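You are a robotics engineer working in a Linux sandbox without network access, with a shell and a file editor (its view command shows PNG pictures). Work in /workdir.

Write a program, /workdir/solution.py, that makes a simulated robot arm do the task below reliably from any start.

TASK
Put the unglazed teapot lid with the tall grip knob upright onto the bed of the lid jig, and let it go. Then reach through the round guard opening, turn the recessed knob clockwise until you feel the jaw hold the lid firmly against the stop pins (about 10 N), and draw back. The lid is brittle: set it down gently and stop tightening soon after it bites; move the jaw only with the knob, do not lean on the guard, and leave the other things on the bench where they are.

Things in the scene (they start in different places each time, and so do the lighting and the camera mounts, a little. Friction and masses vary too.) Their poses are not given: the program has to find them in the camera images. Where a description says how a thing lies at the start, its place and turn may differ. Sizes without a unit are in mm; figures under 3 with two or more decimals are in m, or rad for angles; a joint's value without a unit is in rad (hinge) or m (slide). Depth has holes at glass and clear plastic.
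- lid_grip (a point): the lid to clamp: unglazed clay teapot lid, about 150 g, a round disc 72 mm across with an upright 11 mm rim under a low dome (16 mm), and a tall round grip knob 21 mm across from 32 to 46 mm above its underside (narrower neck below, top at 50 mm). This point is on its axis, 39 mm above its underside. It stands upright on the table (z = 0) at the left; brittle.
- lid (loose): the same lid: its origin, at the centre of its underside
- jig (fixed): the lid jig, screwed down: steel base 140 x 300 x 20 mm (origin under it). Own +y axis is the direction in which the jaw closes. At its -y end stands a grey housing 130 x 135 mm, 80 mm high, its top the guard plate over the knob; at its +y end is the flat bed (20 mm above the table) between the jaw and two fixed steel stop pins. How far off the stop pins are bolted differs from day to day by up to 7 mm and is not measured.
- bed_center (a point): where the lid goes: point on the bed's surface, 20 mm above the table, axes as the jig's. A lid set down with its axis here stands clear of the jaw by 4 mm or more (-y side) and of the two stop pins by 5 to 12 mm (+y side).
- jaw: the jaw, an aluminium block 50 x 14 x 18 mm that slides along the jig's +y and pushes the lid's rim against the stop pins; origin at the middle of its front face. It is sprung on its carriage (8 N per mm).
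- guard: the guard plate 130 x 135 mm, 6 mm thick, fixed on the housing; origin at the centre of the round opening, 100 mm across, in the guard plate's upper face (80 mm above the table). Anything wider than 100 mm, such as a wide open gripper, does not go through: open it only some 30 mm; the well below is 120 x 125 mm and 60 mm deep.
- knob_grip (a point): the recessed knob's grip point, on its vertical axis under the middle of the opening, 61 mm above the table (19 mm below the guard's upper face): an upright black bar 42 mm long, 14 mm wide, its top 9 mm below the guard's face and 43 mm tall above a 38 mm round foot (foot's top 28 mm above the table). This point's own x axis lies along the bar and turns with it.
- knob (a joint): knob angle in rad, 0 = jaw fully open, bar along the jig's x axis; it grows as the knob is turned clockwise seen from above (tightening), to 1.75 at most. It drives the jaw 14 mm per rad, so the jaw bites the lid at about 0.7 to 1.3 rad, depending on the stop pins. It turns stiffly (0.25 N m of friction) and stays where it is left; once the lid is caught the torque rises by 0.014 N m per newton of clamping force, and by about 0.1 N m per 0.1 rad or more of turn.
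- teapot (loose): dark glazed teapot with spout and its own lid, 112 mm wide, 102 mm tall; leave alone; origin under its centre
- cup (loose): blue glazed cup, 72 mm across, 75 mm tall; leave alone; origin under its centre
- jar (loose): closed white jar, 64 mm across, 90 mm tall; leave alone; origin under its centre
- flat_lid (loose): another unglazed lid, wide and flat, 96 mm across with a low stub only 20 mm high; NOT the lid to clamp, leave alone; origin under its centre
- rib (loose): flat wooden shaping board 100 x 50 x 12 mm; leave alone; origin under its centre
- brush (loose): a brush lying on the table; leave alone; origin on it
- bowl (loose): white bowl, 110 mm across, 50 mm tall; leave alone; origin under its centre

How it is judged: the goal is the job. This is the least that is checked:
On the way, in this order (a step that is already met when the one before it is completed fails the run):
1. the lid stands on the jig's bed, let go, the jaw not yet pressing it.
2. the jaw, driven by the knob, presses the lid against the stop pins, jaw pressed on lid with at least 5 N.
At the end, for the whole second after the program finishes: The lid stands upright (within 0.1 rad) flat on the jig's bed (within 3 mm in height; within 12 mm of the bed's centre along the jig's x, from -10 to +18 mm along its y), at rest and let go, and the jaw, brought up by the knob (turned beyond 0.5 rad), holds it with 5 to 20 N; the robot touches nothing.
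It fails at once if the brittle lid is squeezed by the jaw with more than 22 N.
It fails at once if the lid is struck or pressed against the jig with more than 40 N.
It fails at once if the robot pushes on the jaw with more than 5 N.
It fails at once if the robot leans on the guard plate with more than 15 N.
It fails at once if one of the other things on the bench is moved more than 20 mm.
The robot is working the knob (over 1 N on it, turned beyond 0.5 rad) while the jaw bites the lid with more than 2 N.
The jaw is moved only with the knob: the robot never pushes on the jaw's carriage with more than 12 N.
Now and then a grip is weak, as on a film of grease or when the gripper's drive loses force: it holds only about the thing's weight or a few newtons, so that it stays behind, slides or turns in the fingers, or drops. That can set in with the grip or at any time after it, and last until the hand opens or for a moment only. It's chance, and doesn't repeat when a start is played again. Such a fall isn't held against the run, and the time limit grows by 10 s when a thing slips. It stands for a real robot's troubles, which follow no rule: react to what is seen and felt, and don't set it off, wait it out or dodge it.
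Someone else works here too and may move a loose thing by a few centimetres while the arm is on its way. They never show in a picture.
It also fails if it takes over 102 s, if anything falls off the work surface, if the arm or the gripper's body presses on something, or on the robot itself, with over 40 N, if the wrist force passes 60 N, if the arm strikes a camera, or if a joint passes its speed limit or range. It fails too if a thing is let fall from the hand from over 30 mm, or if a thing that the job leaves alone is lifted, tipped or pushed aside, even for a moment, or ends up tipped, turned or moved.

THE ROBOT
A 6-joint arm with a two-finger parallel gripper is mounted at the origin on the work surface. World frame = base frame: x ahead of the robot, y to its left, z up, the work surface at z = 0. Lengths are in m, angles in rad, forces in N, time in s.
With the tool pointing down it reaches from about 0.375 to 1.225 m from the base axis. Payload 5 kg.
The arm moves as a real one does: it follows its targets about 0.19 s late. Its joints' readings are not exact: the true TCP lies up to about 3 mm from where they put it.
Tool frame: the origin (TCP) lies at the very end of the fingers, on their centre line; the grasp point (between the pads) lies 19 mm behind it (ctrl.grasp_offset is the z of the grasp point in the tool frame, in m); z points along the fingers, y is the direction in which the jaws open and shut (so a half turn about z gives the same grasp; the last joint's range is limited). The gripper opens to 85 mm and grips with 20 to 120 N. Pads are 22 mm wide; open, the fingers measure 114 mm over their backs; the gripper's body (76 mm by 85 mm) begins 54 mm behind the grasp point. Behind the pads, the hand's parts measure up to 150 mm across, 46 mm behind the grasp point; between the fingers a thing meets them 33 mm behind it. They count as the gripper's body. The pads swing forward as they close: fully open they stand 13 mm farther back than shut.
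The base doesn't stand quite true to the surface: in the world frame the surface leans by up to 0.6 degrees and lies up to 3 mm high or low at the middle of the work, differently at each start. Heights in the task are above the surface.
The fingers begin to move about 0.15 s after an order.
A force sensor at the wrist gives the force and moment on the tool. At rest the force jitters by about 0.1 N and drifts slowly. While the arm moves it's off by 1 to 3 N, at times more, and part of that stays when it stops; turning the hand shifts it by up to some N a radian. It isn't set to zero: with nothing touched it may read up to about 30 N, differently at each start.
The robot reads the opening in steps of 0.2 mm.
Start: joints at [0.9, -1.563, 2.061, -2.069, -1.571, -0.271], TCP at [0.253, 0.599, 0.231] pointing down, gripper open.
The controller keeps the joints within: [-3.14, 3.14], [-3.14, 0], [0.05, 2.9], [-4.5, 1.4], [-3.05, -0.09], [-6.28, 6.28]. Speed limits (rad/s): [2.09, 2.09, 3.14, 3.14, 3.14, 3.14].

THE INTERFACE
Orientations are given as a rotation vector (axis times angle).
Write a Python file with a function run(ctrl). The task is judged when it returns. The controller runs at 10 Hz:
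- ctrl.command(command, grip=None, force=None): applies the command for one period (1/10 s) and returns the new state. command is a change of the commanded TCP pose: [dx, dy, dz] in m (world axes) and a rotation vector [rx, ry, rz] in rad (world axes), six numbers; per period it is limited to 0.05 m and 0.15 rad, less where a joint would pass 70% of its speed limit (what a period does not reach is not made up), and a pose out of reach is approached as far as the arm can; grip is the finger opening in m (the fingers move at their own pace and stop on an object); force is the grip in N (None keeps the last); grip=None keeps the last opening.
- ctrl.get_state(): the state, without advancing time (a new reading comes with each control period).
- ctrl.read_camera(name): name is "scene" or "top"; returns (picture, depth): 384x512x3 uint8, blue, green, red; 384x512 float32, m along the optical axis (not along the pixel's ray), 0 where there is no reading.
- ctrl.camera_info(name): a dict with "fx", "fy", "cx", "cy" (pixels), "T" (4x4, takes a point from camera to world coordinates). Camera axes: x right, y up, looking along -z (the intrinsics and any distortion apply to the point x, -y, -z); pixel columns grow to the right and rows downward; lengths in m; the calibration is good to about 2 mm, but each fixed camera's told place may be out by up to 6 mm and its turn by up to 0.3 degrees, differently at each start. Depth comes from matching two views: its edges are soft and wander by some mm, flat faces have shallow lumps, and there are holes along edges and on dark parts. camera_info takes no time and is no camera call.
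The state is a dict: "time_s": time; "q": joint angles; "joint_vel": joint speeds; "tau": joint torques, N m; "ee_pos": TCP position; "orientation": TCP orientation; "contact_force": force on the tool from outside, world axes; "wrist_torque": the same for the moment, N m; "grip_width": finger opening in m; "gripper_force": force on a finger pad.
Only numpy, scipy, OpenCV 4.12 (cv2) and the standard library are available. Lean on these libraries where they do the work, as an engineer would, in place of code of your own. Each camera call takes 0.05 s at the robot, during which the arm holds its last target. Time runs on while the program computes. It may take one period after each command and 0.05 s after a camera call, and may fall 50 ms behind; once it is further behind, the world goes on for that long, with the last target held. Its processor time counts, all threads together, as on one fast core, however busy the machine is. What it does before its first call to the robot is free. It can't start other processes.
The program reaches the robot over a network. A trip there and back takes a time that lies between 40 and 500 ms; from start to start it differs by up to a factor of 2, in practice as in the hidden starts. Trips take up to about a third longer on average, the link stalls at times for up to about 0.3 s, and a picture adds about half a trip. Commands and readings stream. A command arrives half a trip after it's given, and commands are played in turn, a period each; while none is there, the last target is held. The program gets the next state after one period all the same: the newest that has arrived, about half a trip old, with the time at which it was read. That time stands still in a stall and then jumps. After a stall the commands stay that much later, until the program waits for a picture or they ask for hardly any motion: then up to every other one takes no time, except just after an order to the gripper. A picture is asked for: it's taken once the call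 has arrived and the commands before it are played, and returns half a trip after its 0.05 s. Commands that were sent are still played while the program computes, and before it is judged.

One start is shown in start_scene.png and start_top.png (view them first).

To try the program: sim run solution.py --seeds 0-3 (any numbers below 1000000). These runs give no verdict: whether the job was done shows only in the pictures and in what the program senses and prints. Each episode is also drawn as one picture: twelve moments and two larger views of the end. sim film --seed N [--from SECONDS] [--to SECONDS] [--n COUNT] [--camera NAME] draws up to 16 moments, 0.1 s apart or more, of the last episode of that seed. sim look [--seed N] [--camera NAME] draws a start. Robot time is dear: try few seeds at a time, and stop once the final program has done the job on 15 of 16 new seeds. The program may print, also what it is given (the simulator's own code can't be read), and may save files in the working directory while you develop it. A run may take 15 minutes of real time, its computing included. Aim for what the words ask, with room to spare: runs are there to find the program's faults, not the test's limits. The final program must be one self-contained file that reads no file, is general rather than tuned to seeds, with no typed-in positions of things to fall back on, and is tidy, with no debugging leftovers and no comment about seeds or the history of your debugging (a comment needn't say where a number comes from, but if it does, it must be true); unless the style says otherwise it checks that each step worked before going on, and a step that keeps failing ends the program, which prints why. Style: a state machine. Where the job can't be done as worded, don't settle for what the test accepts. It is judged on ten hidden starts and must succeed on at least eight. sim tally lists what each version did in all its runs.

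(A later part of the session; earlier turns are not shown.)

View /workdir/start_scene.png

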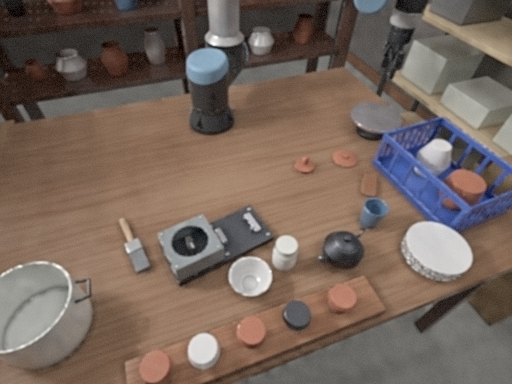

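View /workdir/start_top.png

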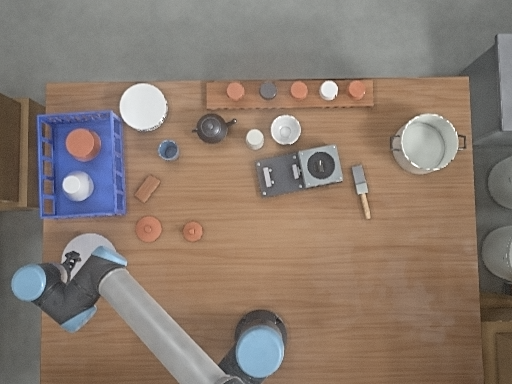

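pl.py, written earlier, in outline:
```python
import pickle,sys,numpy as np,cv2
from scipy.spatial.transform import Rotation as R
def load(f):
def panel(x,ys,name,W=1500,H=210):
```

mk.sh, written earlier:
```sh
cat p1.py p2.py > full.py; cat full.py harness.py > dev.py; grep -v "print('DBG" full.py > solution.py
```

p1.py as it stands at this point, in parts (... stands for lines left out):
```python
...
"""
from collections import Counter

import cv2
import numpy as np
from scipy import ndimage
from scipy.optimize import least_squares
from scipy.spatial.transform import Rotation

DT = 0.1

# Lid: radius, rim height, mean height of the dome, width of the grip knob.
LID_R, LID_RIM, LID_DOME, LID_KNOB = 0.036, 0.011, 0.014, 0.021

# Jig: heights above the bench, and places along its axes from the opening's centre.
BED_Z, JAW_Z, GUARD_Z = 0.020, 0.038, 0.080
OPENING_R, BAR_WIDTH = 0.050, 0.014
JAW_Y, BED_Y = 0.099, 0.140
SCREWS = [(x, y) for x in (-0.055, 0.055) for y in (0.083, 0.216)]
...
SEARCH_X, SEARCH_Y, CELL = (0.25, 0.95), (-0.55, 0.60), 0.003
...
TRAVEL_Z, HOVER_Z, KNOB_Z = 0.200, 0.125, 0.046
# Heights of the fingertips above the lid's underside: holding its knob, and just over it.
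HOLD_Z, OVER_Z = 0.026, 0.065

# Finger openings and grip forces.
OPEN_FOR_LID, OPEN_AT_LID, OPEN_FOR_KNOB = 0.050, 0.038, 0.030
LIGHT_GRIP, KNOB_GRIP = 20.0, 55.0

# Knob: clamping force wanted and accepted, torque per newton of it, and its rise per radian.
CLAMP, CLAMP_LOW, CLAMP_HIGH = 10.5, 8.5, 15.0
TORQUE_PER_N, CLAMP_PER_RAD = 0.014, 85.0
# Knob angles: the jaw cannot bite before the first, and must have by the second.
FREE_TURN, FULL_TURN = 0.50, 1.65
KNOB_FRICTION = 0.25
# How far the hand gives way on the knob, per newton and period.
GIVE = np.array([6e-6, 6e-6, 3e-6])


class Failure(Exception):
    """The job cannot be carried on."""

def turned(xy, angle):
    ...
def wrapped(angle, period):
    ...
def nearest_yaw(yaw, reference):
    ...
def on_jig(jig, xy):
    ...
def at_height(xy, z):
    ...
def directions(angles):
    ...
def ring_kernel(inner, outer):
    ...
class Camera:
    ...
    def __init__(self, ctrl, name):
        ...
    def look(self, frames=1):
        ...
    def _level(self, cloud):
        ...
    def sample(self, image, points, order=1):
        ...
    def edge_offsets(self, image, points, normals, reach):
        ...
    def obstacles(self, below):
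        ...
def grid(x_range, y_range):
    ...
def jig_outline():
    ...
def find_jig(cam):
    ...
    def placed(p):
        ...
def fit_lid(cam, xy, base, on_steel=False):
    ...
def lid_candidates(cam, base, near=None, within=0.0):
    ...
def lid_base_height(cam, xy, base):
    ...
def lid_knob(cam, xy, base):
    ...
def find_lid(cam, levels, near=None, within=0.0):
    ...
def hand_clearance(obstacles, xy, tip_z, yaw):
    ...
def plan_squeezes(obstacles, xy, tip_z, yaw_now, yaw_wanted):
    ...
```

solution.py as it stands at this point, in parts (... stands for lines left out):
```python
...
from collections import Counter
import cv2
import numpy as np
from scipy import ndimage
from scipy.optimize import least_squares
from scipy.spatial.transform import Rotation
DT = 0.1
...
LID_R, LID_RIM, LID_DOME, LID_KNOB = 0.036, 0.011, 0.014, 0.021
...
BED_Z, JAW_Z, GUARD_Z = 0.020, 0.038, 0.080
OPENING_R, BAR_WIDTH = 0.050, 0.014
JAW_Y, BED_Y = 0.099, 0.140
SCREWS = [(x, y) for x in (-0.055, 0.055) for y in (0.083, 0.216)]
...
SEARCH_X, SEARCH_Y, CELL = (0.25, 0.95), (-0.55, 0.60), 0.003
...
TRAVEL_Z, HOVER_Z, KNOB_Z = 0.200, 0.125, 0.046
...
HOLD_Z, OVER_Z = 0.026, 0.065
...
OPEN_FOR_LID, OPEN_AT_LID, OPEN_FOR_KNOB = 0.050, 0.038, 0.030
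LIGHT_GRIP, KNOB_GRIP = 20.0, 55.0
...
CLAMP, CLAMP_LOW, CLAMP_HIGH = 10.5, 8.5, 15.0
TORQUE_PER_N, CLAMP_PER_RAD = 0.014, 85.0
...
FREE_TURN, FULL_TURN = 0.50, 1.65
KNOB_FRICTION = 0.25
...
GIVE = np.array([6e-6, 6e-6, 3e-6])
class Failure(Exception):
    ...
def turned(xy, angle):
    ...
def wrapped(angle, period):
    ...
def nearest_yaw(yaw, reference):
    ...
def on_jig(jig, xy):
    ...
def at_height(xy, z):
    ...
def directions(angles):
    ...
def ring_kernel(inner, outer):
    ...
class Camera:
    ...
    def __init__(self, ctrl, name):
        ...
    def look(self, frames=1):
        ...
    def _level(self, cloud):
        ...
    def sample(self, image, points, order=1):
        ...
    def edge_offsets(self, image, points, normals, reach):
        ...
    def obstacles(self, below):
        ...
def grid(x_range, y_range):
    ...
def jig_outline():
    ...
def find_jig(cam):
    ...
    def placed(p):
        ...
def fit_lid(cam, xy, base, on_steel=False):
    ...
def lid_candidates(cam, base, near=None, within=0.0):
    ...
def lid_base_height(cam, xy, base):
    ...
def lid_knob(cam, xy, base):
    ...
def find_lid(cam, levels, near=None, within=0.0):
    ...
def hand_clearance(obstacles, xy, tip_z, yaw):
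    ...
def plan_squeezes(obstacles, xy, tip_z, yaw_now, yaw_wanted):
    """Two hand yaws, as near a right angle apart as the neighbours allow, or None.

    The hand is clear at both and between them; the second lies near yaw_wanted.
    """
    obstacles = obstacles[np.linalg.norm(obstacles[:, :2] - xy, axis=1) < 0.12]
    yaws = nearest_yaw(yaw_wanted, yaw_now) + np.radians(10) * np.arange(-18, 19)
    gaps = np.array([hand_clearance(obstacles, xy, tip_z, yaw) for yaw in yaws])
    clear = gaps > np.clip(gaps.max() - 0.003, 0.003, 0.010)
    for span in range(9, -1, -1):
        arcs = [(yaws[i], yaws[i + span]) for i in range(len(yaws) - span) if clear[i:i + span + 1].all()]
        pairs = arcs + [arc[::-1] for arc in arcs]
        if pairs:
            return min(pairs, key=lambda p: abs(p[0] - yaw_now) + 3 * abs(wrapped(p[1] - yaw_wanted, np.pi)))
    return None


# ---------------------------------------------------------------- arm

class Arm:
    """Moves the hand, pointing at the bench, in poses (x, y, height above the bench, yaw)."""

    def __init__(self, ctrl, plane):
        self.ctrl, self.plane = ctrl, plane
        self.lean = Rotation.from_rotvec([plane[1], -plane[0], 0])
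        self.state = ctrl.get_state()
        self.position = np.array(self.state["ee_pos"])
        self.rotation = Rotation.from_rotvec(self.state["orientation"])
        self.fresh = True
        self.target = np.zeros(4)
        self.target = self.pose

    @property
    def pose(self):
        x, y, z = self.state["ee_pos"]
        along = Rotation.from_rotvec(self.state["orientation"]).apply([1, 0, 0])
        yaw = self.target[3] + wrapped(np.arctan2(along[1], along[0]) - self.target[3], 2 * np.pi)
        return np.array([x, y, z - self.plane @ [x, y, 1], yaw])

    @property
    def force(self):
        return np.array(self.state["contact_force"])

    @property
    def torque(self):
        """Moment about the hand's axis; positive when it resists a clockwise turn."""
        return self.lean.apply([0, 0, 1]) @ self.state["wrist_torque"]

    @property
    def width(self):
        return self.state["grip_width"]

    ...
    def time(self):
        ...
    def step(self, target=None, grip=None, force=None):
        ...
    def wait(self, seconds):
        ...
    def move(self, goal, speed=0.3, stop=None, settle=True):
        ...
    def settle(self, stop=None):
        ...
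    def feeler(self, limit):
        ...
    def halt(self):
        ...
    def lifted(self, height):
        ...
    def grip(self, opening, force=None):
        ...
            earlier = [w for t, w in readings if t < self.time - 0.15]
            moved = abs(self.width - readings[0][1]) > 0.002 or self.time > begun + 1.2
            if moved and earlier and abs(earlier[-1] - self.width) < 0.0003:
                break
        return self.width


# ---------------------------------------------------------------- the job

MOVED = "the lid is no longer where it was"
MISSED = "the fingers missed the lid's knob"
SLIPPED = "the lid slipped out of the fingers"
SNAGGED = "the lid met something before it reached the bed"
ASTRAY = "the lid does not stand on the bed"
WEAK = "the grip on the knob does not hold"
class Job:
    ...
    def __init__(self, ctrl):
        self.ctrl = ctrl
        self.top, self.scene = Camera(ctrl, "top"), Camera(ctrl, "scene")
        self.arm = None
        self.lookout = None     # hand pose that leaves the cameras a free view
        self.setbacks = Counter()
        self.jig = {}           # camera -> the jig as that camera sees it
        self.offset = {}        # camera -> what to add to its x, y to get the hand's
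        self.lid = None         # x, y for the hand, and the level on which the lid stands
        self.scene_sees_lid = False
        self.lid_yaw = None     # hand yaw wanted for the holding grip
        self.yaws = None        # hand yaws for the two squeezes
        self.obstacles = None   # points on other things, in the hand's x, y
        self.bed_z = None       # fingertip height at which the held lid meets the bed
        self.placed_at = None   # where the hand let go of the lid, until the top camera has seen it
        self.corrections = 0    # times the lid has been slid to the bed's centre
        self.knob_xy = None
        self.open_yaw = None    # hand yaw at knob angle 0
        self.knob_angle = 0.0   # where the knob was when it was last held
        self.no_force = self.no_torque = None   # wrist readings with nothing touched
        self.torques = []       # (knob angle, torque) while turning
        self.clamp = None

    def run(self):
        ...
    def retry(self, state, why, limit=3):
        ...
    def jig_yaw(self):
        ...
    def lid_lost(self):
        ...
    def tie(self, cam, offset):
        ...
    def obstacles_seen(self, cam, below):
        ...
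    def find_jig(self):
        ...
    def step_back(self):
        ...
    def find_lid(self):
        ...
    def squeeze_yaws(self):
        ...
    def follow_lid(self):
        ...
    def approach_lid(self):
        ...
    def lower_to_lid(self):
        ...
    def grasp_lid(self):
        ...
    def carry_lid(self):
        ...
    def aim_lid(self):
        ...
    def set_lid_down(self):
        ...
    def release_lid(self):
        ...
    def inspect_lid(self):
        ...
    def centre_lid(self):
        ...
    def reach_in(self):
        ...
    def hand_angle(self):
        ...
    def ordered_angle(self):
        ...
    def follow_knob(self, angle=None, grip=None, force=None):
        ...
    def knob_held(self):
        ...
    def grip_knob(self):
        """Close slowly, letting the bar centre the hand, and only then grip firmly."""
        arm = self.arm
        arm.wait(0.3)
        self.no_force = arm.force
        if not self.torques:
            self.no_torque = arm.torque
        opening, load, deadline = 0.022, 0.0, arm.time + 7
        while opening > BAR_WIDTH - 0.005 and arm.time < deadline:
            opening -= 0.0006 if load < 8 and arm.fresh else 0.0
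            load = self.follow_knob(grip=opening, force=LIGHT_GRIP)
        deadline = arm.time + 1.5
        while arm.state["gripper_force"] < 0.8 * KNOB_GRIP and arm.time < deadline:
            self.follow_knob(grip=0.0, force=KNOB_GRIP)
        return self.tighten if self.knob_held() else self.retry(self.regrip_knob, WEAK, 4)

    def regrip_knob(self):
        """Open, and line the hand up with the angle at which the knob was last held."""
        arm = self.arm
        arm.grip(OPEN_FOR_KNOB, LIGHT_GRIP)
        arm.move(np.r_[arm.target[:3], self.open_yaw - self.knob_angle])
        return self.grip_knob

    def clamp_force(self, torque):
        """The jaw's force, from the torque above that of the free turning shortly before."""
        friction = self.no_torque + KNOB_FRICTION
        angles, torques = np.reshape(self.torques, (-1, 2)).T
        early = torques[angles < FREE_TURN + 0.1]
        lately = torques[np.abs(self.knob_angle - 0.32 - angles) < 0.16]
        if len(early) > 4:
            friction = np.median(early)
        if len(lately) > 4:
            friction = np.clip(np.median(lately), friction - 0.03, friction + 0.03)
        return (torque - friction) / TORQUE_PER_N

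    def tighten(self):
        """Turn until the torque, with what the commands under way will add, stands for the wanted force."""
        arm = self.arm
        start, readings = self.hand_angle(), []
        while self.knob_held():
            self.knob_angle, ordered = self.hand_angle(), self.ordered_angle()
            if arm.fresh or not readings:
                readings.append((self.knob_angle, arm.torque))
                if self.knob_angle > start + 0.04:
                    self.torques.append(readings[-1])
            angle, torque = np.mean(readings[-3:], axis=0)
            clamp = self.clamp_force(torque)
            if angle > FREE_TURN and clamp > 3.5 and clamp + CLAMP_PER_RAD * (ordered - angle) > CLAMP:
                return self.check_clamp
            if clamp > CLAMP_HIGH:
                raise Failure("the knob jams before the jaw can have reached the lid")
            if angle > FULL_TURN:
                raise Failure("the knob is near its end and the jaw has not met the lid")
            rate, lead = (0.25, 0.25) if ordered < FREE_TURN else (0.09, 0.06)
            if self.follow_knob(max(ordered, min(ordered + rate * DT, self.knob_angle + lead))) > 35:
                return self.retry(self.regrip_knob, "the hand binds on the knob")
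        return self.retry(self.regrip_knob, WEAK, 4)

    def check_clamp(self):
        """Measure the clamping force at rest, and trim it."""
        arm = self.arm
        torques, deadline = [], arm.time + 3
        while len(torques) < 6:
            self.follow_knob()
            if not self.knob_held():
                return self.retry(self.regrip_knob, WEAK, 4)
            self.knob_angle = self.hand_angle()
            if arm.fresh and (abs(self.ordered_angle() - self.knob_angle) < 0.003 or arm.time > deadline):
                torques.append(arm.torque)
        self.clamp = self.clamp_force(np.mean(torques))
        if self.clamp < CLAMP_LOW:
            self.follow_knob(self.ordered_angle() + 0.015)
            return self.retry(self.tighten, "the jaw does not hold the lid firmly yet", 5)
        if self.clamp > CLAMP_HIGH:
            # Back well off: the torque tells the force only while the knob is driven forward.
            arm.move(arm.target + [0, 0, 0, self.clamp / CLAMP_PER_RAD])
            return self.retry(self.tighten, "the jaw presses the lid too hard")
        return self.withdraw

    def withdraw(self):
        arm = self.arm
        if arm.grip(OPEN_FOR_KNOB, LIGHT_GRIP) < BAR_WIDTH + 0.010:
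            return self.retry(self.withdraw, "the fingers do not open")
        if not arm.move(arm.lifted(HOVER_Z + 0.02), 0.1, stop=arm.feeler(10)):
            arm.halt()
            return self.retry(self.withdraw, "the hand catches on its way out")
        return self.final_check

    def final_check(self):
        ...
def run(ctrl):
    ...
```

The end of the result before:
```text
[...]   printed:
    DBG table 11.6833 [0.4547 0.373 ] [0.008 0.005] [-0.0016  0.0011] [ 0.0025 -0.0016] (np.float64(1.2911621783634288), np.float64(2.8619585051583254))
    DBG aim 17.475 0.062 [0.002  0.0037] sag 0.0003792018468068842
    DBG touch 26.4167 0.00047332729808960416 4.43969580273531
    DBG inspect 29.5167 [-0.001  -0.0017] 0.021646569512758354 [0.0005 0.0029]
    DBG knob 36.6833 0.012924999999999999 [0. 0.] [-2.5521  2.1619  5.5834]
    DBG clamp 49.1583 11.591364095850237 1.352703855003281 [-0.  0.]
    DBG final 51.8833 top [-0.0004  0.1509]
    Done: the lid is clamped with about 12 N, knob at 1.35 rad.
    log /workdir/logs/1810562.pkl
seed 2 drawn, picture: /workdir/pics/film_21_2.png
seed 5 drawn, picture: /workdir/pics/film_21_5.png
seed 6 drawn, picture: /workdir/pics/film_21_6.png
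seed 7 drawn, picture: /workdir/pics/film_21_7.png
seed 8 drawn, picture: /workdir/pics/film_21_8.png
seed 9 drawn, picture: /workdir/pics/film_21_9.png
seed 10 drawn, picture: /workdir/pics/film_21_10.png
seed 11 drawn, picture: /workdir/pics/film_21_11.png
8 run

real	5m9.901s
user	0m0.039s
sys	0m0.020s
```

```bash
cd /workdir; python3 pl.py logs/1817910.pkl 8 24; cp a.png c.png; python3 pl.py logs/1799590.pkl 44 55; python3 rep.py logs/1799590.pkl logs/1811328.pkl
```

View /workdir/a.png

View /workdir/b.png

View /workdir/c.png

```text
logs/1799590.pkl [array([ -2.1, 140.7]), array([ -0.2, 139.7])] 0.01877006442393571
logs/1799590.pkl [array([ -2.1, 140.7]), array([ -0.3, 141.2])] 0.018003059923521705
logs/1811328.pkl [array([  0.8, 141.2]), array([1.000e-01, 1.397e+02])] 0.021549306864500753
logs/1811328.pkl [array([  3.1, 144.8]), array([  0.3, 145.6])] 0.01975918805792244
```

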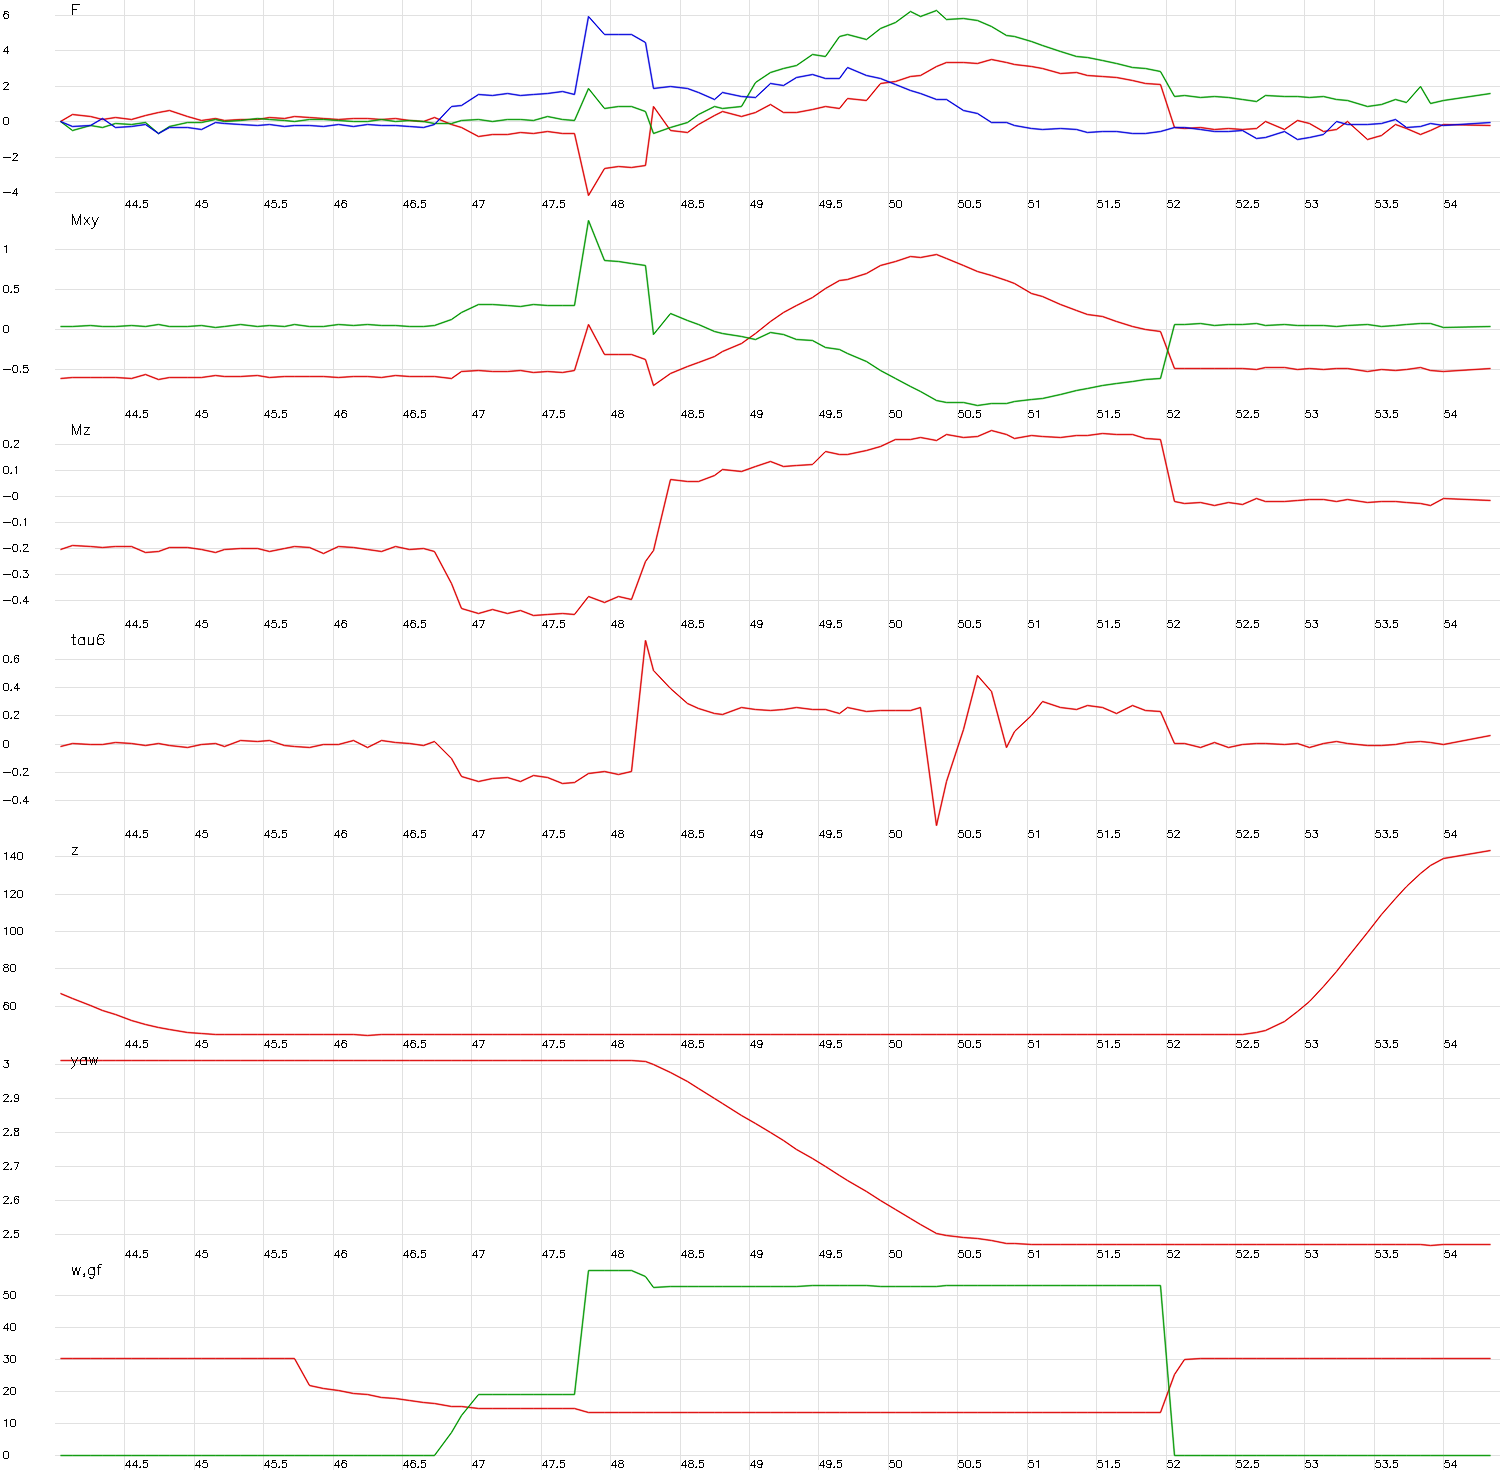

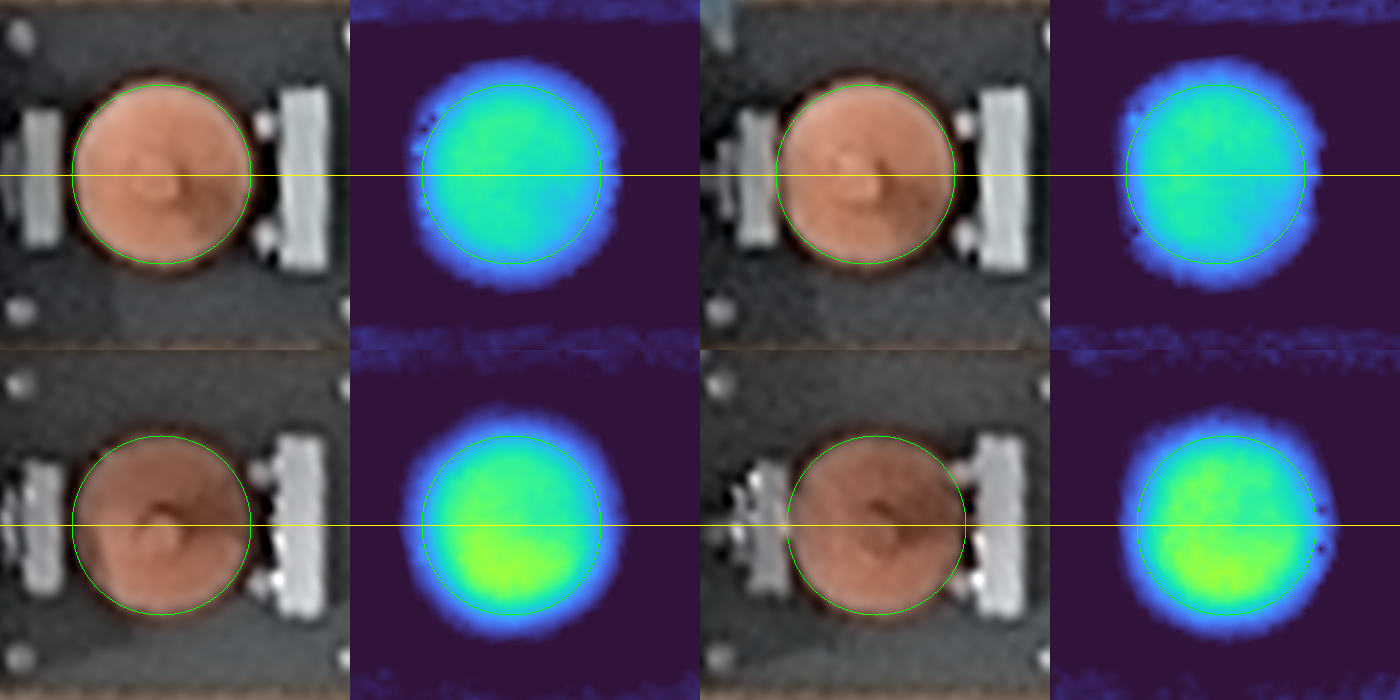

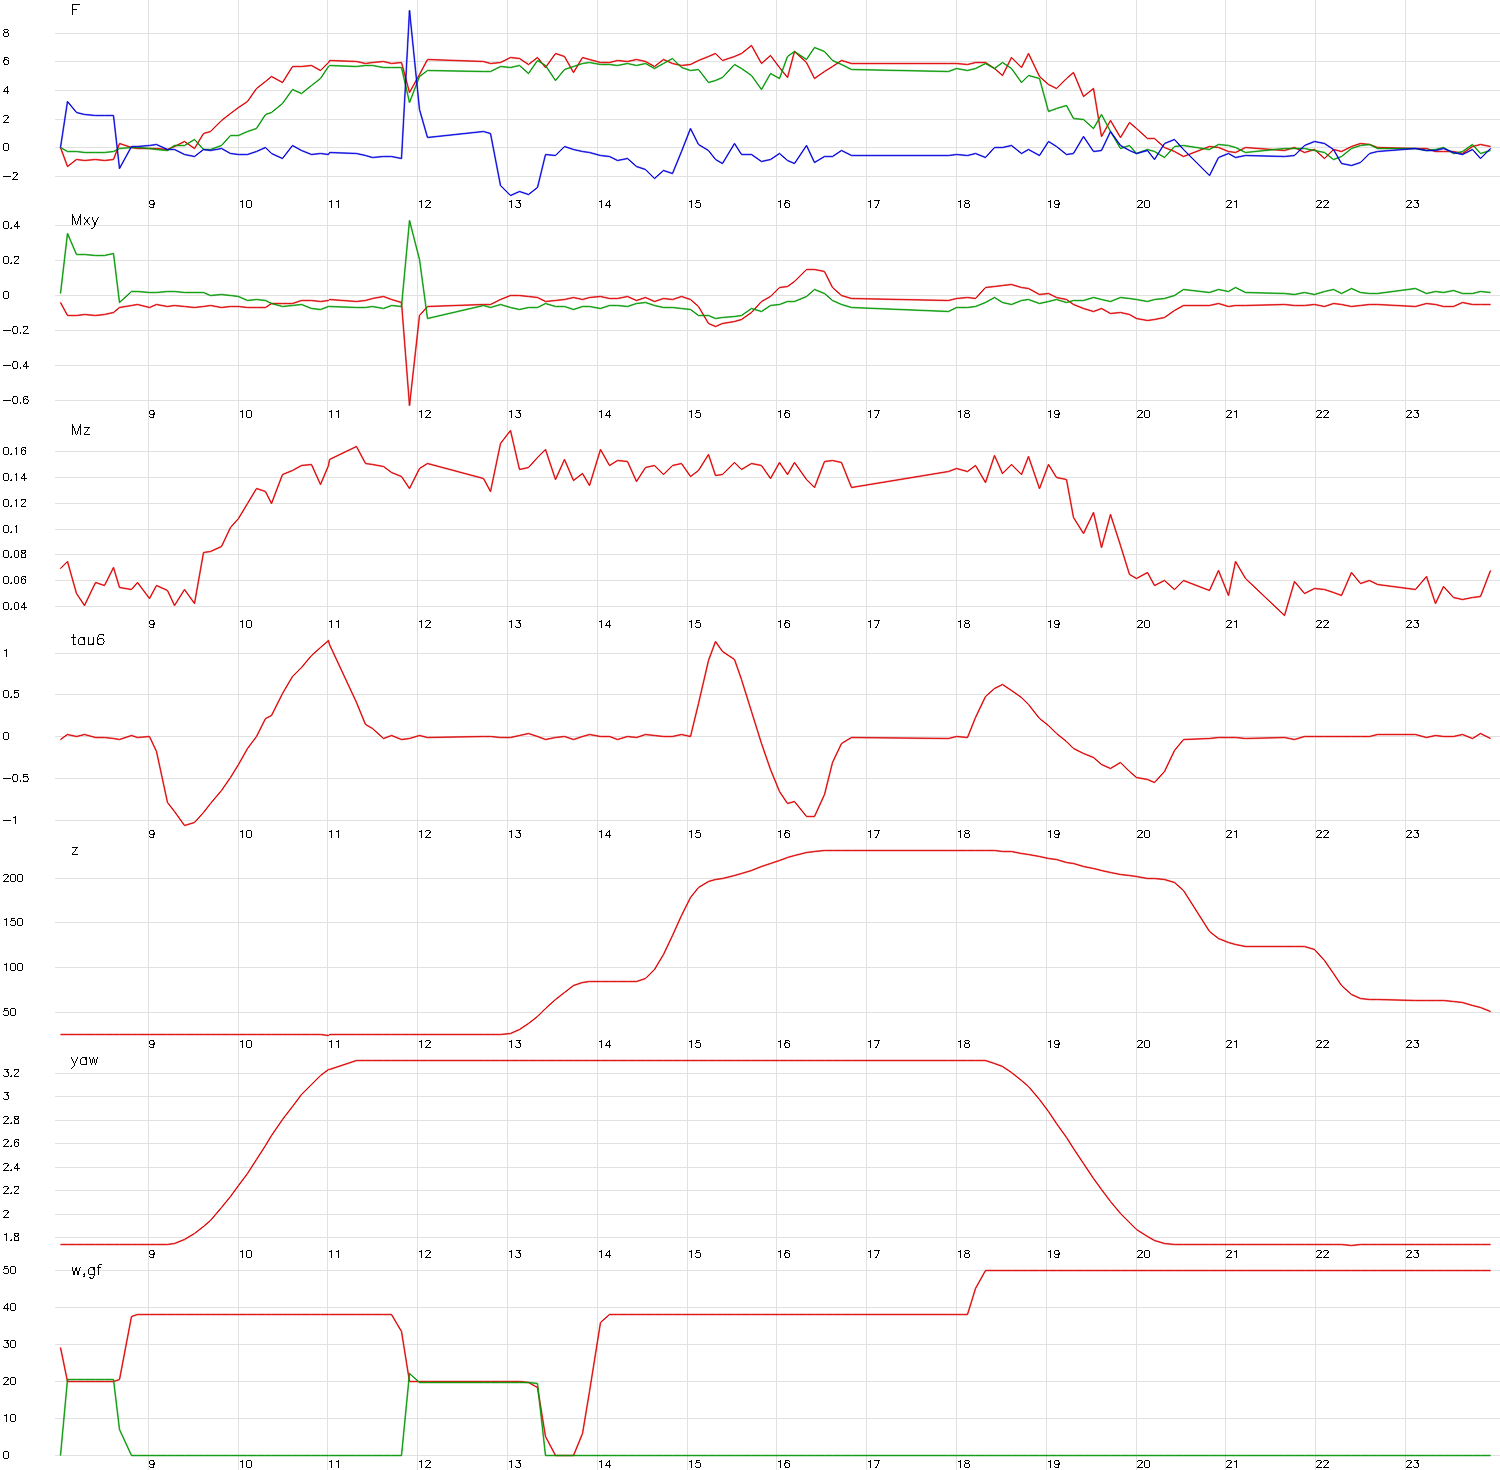

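```bash
cd /workdir; cat > t4.py <<'E'
from pl import *
import glob
P=[]
for fn in sorted(glob.glob('logs/*.pkl')):
    L,S=load(fn);m=(S['gripper_force']>45)&np.r_[True,np.diff(S['time_s'])>0]
    a=S['yaw'][m][0]-S['yaw'][m];k=a>.04;Mz=S['wrist_torque'][m,2][k];t6=S['tau'][m,5][k]
    P.append(panel(a[k],[Mz-Mz[:4].mean()+.25,np.clip(t6,.1,.5),np.clip(Mz-t6-(Mz[:4].mean()-.25),-.15,.5)],fn,750,230))
    print(fn,'rest tau6',S['tau'][m,5][-7:-1].round(3),'free',np.median(t6[(a[k]>.1)&(a[k]<.45)]).round(3),np.median(t6[(a[k]>.55)&(a[k]<.8)]).round(3), 'sd rest',S['tau'][-3:,5].round(3))
if len(P)%2:P.append(P[0]*0)
cv2.imwrite('a.png',np.vstack([np.hstack(P[i:i+2]) for i in range(0,len(P),2)]))
E
python3 t4.py 2>/dev/null
```

View /workdir/a.png

```text
logs/1711727.pkl rest tau6 [0.386 0.388 0.381 0.4   0.372 0.391] free 0.232 0.256 sd rest [0.555 0.272 0.091]
logs/1764843.pkl rest tau6 [0.372 0.39  0.411 0.423 0.405 0.399] free 0.26 0.28 sd rest [ 0.009 -0.01  -0.017]
logs/1765056.pkl rest tau6 [0.358 0.393 0.353 0.358 0.362 0.366] free 0.239 0.257 sd rest [-0.013 -0.018 -0.002]
logs/1765332.pkl rest tau6 [0.358 0.402 0.397 0.392 0.421 0.402] free 0.23 0.262 sd rest [ 0.018  0.026 -0.015]
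logs/1767240.pkl rest tau6 [0.302 0.344 0.381 0.395 0.368 0.393] free 0.235 0.253 sd rest [ 0.017  0.004 -0.007]
logs/1798283.pkl rest tau6 [0.393 0.426 0.413 0.404 0.401 0.409] free 0.241 0.262 sd rest [-0.005 -0.001 -0.013]
logs/1798432.pkl rest tau6 [0.4   0.387 0.411 0.425 0.395 0.389] free 0.24 0.252 sd rest [-0.011  0.001 -0.   ]
logs/1798821.pkl rest tau6 [0.493 0.498 0.477 0.495 0.501 0.497] free 0.218 0.246 sd rest [-0.011 -0.005  0.028]
logs/1799590.pkl rest tau6 [0.247 0.276 0.26  0.218 0.273 0.24 ] free 0.244 nan sd rest [-0.001 -0.001  0.059]
logs/1808659.pkl rest tau6 [0.353 0.375 0.401 0.398 0.392 0.404] free 0.235 0.256 sd rest [0.024 0.015 0.012]
logs/1810562.pkl rest tau6 [0.396 0.382 0.388 0.374 0.407 0.38 ] free 0.244 0.255 sd rest [-0.003 -0.006 -0.016]
logs/1811328.pkl rest tau6 [0.393 0.366 0.403 0.362 0.366 0.383] free 0.243 0.254 sd rest [ 0.006 -0.013 -0.016]
logs/1817910.pkl rest tau6 [0.419 0.406 0.425 0.432 0.414 0.401] free 0.248 0.268 sd rest [ 0.001  0.011 -0.029]
```

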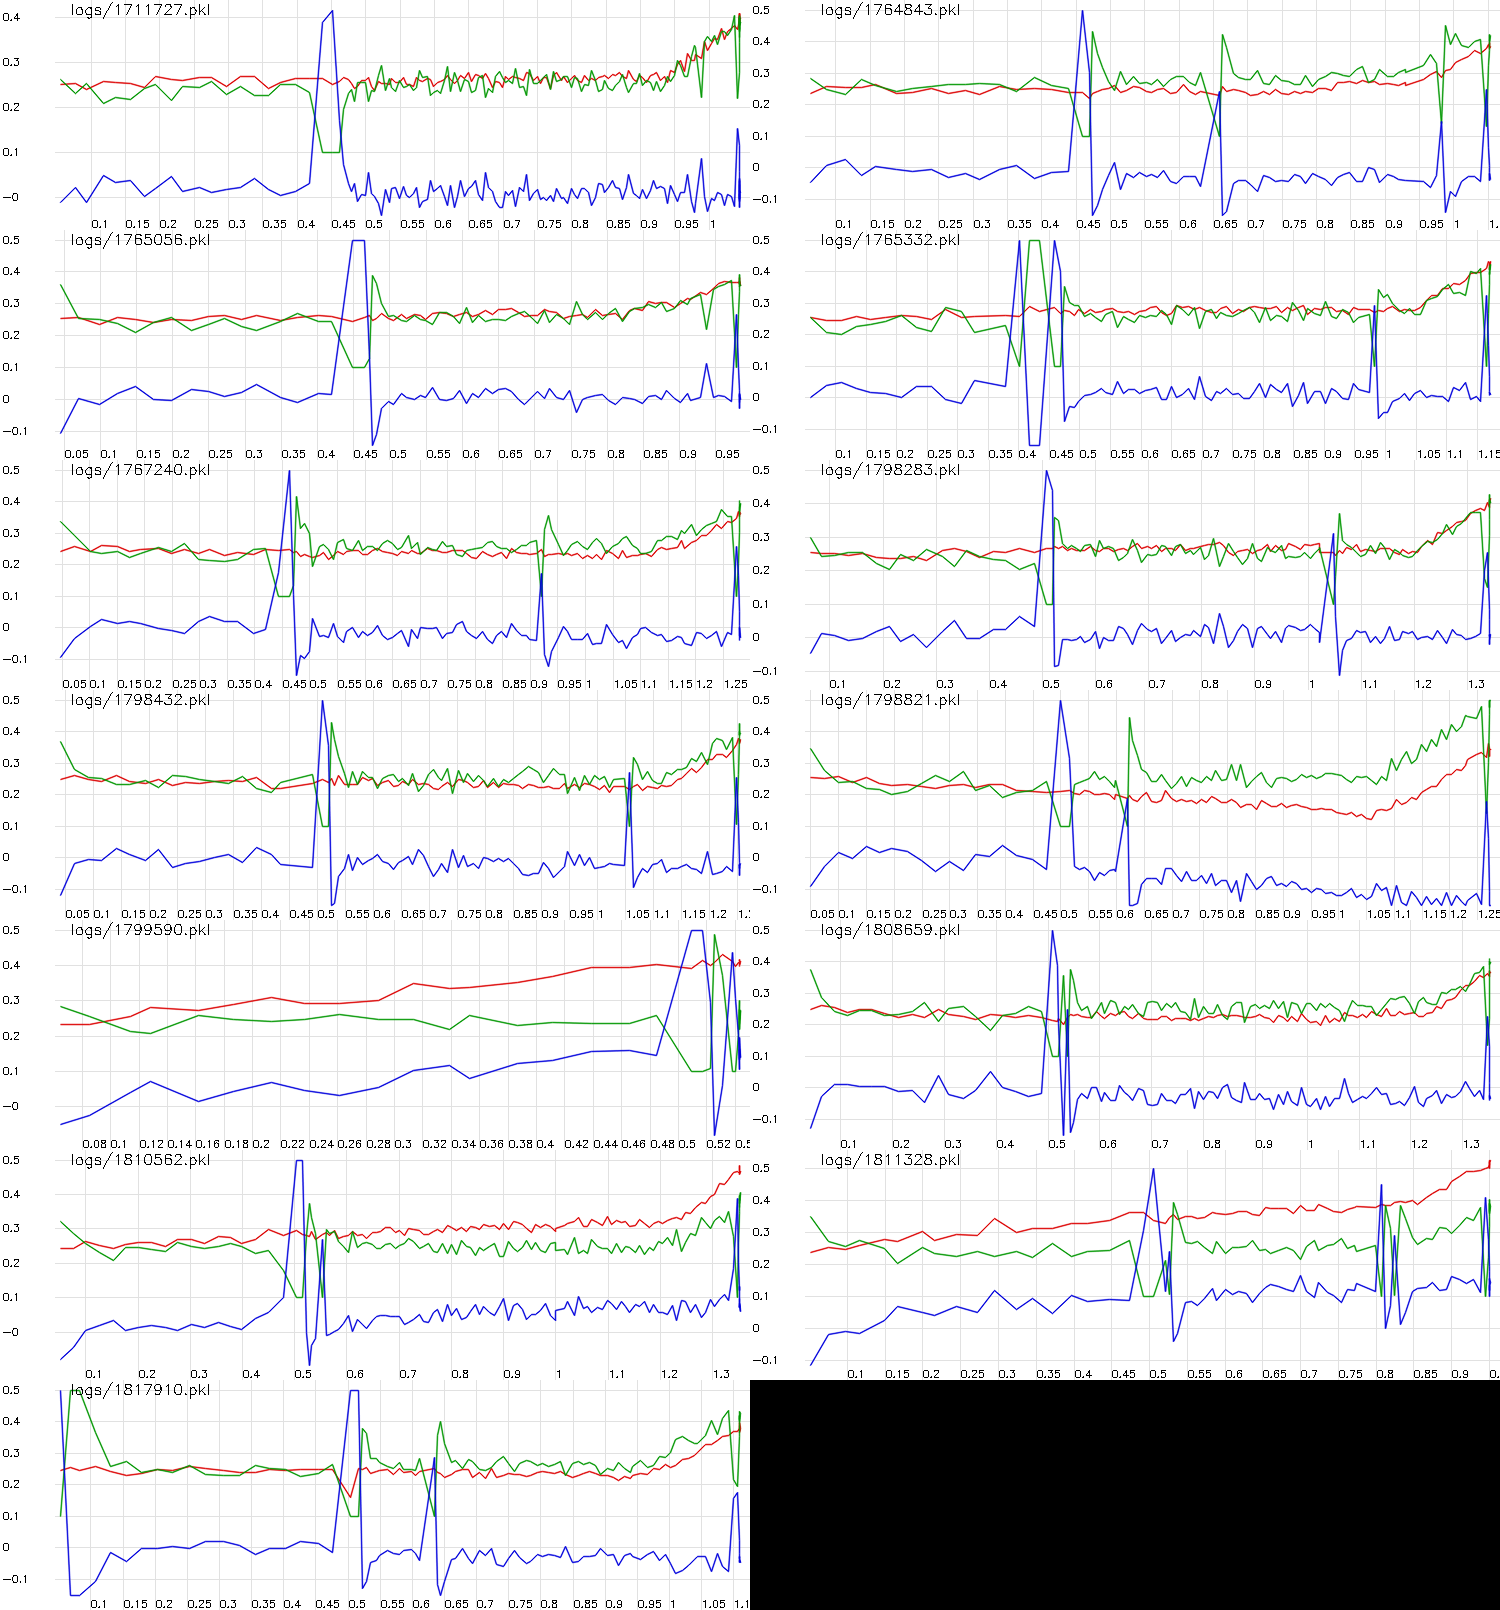

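```bash
cd /workdir; python3 - <<'E'
def sub(s,a,b):
    assert s.count(a)==1,(s.count(a),a); return s.replace(a,b)
s=open('p1.py').read()
s=sub(s,"from scipy.spatial.transform import Rotation\n","from scipy.spatial.transform import Rotation\nfrom scipy.stats import theilslopes\n")
a=s.index("# Knob: clamping");b=s.index("# How far the hand gives")
s=s[:a]+'''# Clamping force: wanted, and the range that is accepted.
CLAMP, CLAMP_LOW, CLAMP_HIGH = 10.5, 8.5, 14.0
# Knob: friction torque, torque per newton of clamping, clamping force per radian of the hand.
KNOB_FRICTION, TORQUE_PER_N, CLAMP_PER_RAD = 0.25, 0.014, 90.0
# Knob angles: the jaw cannot bite before the first, and must have by the second.
FREE_TURN, FULL_TURN = 0.50, 1.65
'''+s[b:]
open('p1.py','w').write(s)
s=open('p2.py').read()
s=sub(s,'''    @property
    def width(self):''','''    @property
    def joint_torque(self):
        """The same moment as the last joint bears it: true in level, but upset by changes of speed."""
        return self.state["tau"][5]

    @property
    def width(self):''')
s=sub(s,'''        if not self.torques:
            self.no_torque = arm.torque
''','')
s=sub(s,'''        self.no_force = self.no_torque = None   # wrist readings with nothing touched
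        self.torques = []       # (knob angle, torque) while turning
''','''        self.no_force = None    # wrist force with nothing touched
        self.readings = []      # (knob angle, wrist moment, last joint's torque) while turning
''')
a=s.index("    def clamp_force");b=s.index("    def withdraw")
s=s[:a]+'''    def tighten(self):
        """Turn until the torque, with what the commands under way will add, stands for the wanted force."""
        arm = self.arm
        while self.knob_held():
            self.knob_angle, ordered = self.hand_angle(), self.ordered_angle()
            if arm.fresh:
                self.readings.append((self.knob_angle, arm.torque, arm.joint_torque))
            if len(self.readings) > 10:
                angle, torque = knob_torque(self.readings)
                clamp = clamp_force(torque)
                if self.knob_angle < FREE_TURN:
                    if clamp > 2 * CLAMP:
                        raise Failure("the knob jams before the jaw can have reached the lid")
                elif clamp > 4 and clamp + CLAMP_PER_RAD * (ordered - angle) > CLAMP:
                    return self.check_clamp
            if self.knob_angle > FULL_TURN:
                raise Failure("the knob is near its end and the jaw has not met the lid")
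            rate, lead = (0.2, 0.2) if ordered < FREE_TURN - 0.1 else (0.08, 0.065)
            if self.follow_knob(max(ordered, min(ordered + rate * DT, self.knob_angle + lead))) > 35:
                return self.retry(self.regrip_knob, "the hand binds on the knob")
        return self.retry(self.regrip_knob, WEAK, 4)

    def check_clamp(self):
        """Measure the clamping force at rest, and trim it."""
        arm = self.arm
        torques, deadline = [], arm.time + 3
        while len(torques) < 10:
            self.follow_knob()
            if not self.knob_held():
                return self.retry(self.regrip_knob, WEAK, 4)
            self.knob_angle = self.hand_angle()
            if arm.fresh and (abs(self.ordered_angle() - self.knob_angle) < 0.003 or arm.time > deadline):
                torques.append(arm.joint_torque)
        self.clamp = clamp_force(np.mean(torques[2:]))
        print('DBG clamp', arm.time, self.clamp, self.knob_angle, arm.target[:2] - self.knob_xy)
        if self.clamp > CLAMP_HIGH:
            # Back well off: the torque tells the force only when the knob was last driven forward.
            arm.move(arm.target + [0, 0, 0, self.clamp / CLAMP_PER_RAD])
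            return self.retry(self.tighten, "the jaw presses the lid too hard")
        if self.clamp < 4:
            return self.retry(self.tighten, "the jaw has not bitten yet", 6)
        if self.clamp < CLAMP_LOW:
            arm.move(arm.target - [0, 0, 0, (CLAMP - self.clamp) / CLAMP_PER_RAD], settle=False)
            return self.retry(self.check_clamp, "the jaw does not hold the lid firmly yet", 5)
        return self.withdraw

'''+s[b:]
s=sub(s,"# ---------------------------------------------------------------- the job",'''def knob_torque(readings):
    """Angle and torque of the last few (angle, wrist moment, joint torque) readings.

    The wrist sensor's zero wanders as the hand turns, so it is followed against the joint's torque.
    """
    angles, wrist, joint = np.transpose(readings[-45:])
    drift = 0.0
    if np.ptp(angles) > 0.1:
        drift = np.clip(theilslopes(wrist - joint, angles).slope, -0.5, 0.5)
    zero = np.median(wrist - joint - drift * angles) + drift * angles[-3:].mean()
    return angles[-3:].mean(), wrist[-3:].mean() - zero


def clamp_force(torque):
    return (torque - KNOB_FRICTION) / TORQUE_PER_N


# ---------------------------------------------------------------- the job''')
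open('p2.py','w').write(s)
E
sh mk.sh; cat > t4.py <<'E'
from pl import *
from full import knob_torque,clamp_force
import glob,time
P=[]
for fn in sys.argv[1:]:
    L,S=load(fn);m=(S['gripper_force']>45)&np.r_[True,np.diff(S['time_s'])>0]
    a=S['yaw'][m][0]-S['yaw'][m];R=list(zip(a,S['wrist_torque'][m,2],S['tau'][m,5]));t=time.process_time()
    e=np.array([knob_torque(R[:i]) for i in range(11,len(R)+1)]);t=(time.process_time()-t)/len(e)
    P.append(panel(e[:,0],[clamp_force(e[:,1]),np.clip(clamp_force(S['tau'][m,5][10:]),-5,18)],fn,750,230))
print(t)
if len(P)%2:P.append(P[0]*0)
cv2.imwrite('a.png',np.vstack([np.hstack(P[i:i+2]) for i in range(0,len(P),2)]))
E
python3 t4.py logs/*
```

View /workdir/a.png

```text
0.0012736420760869579
```

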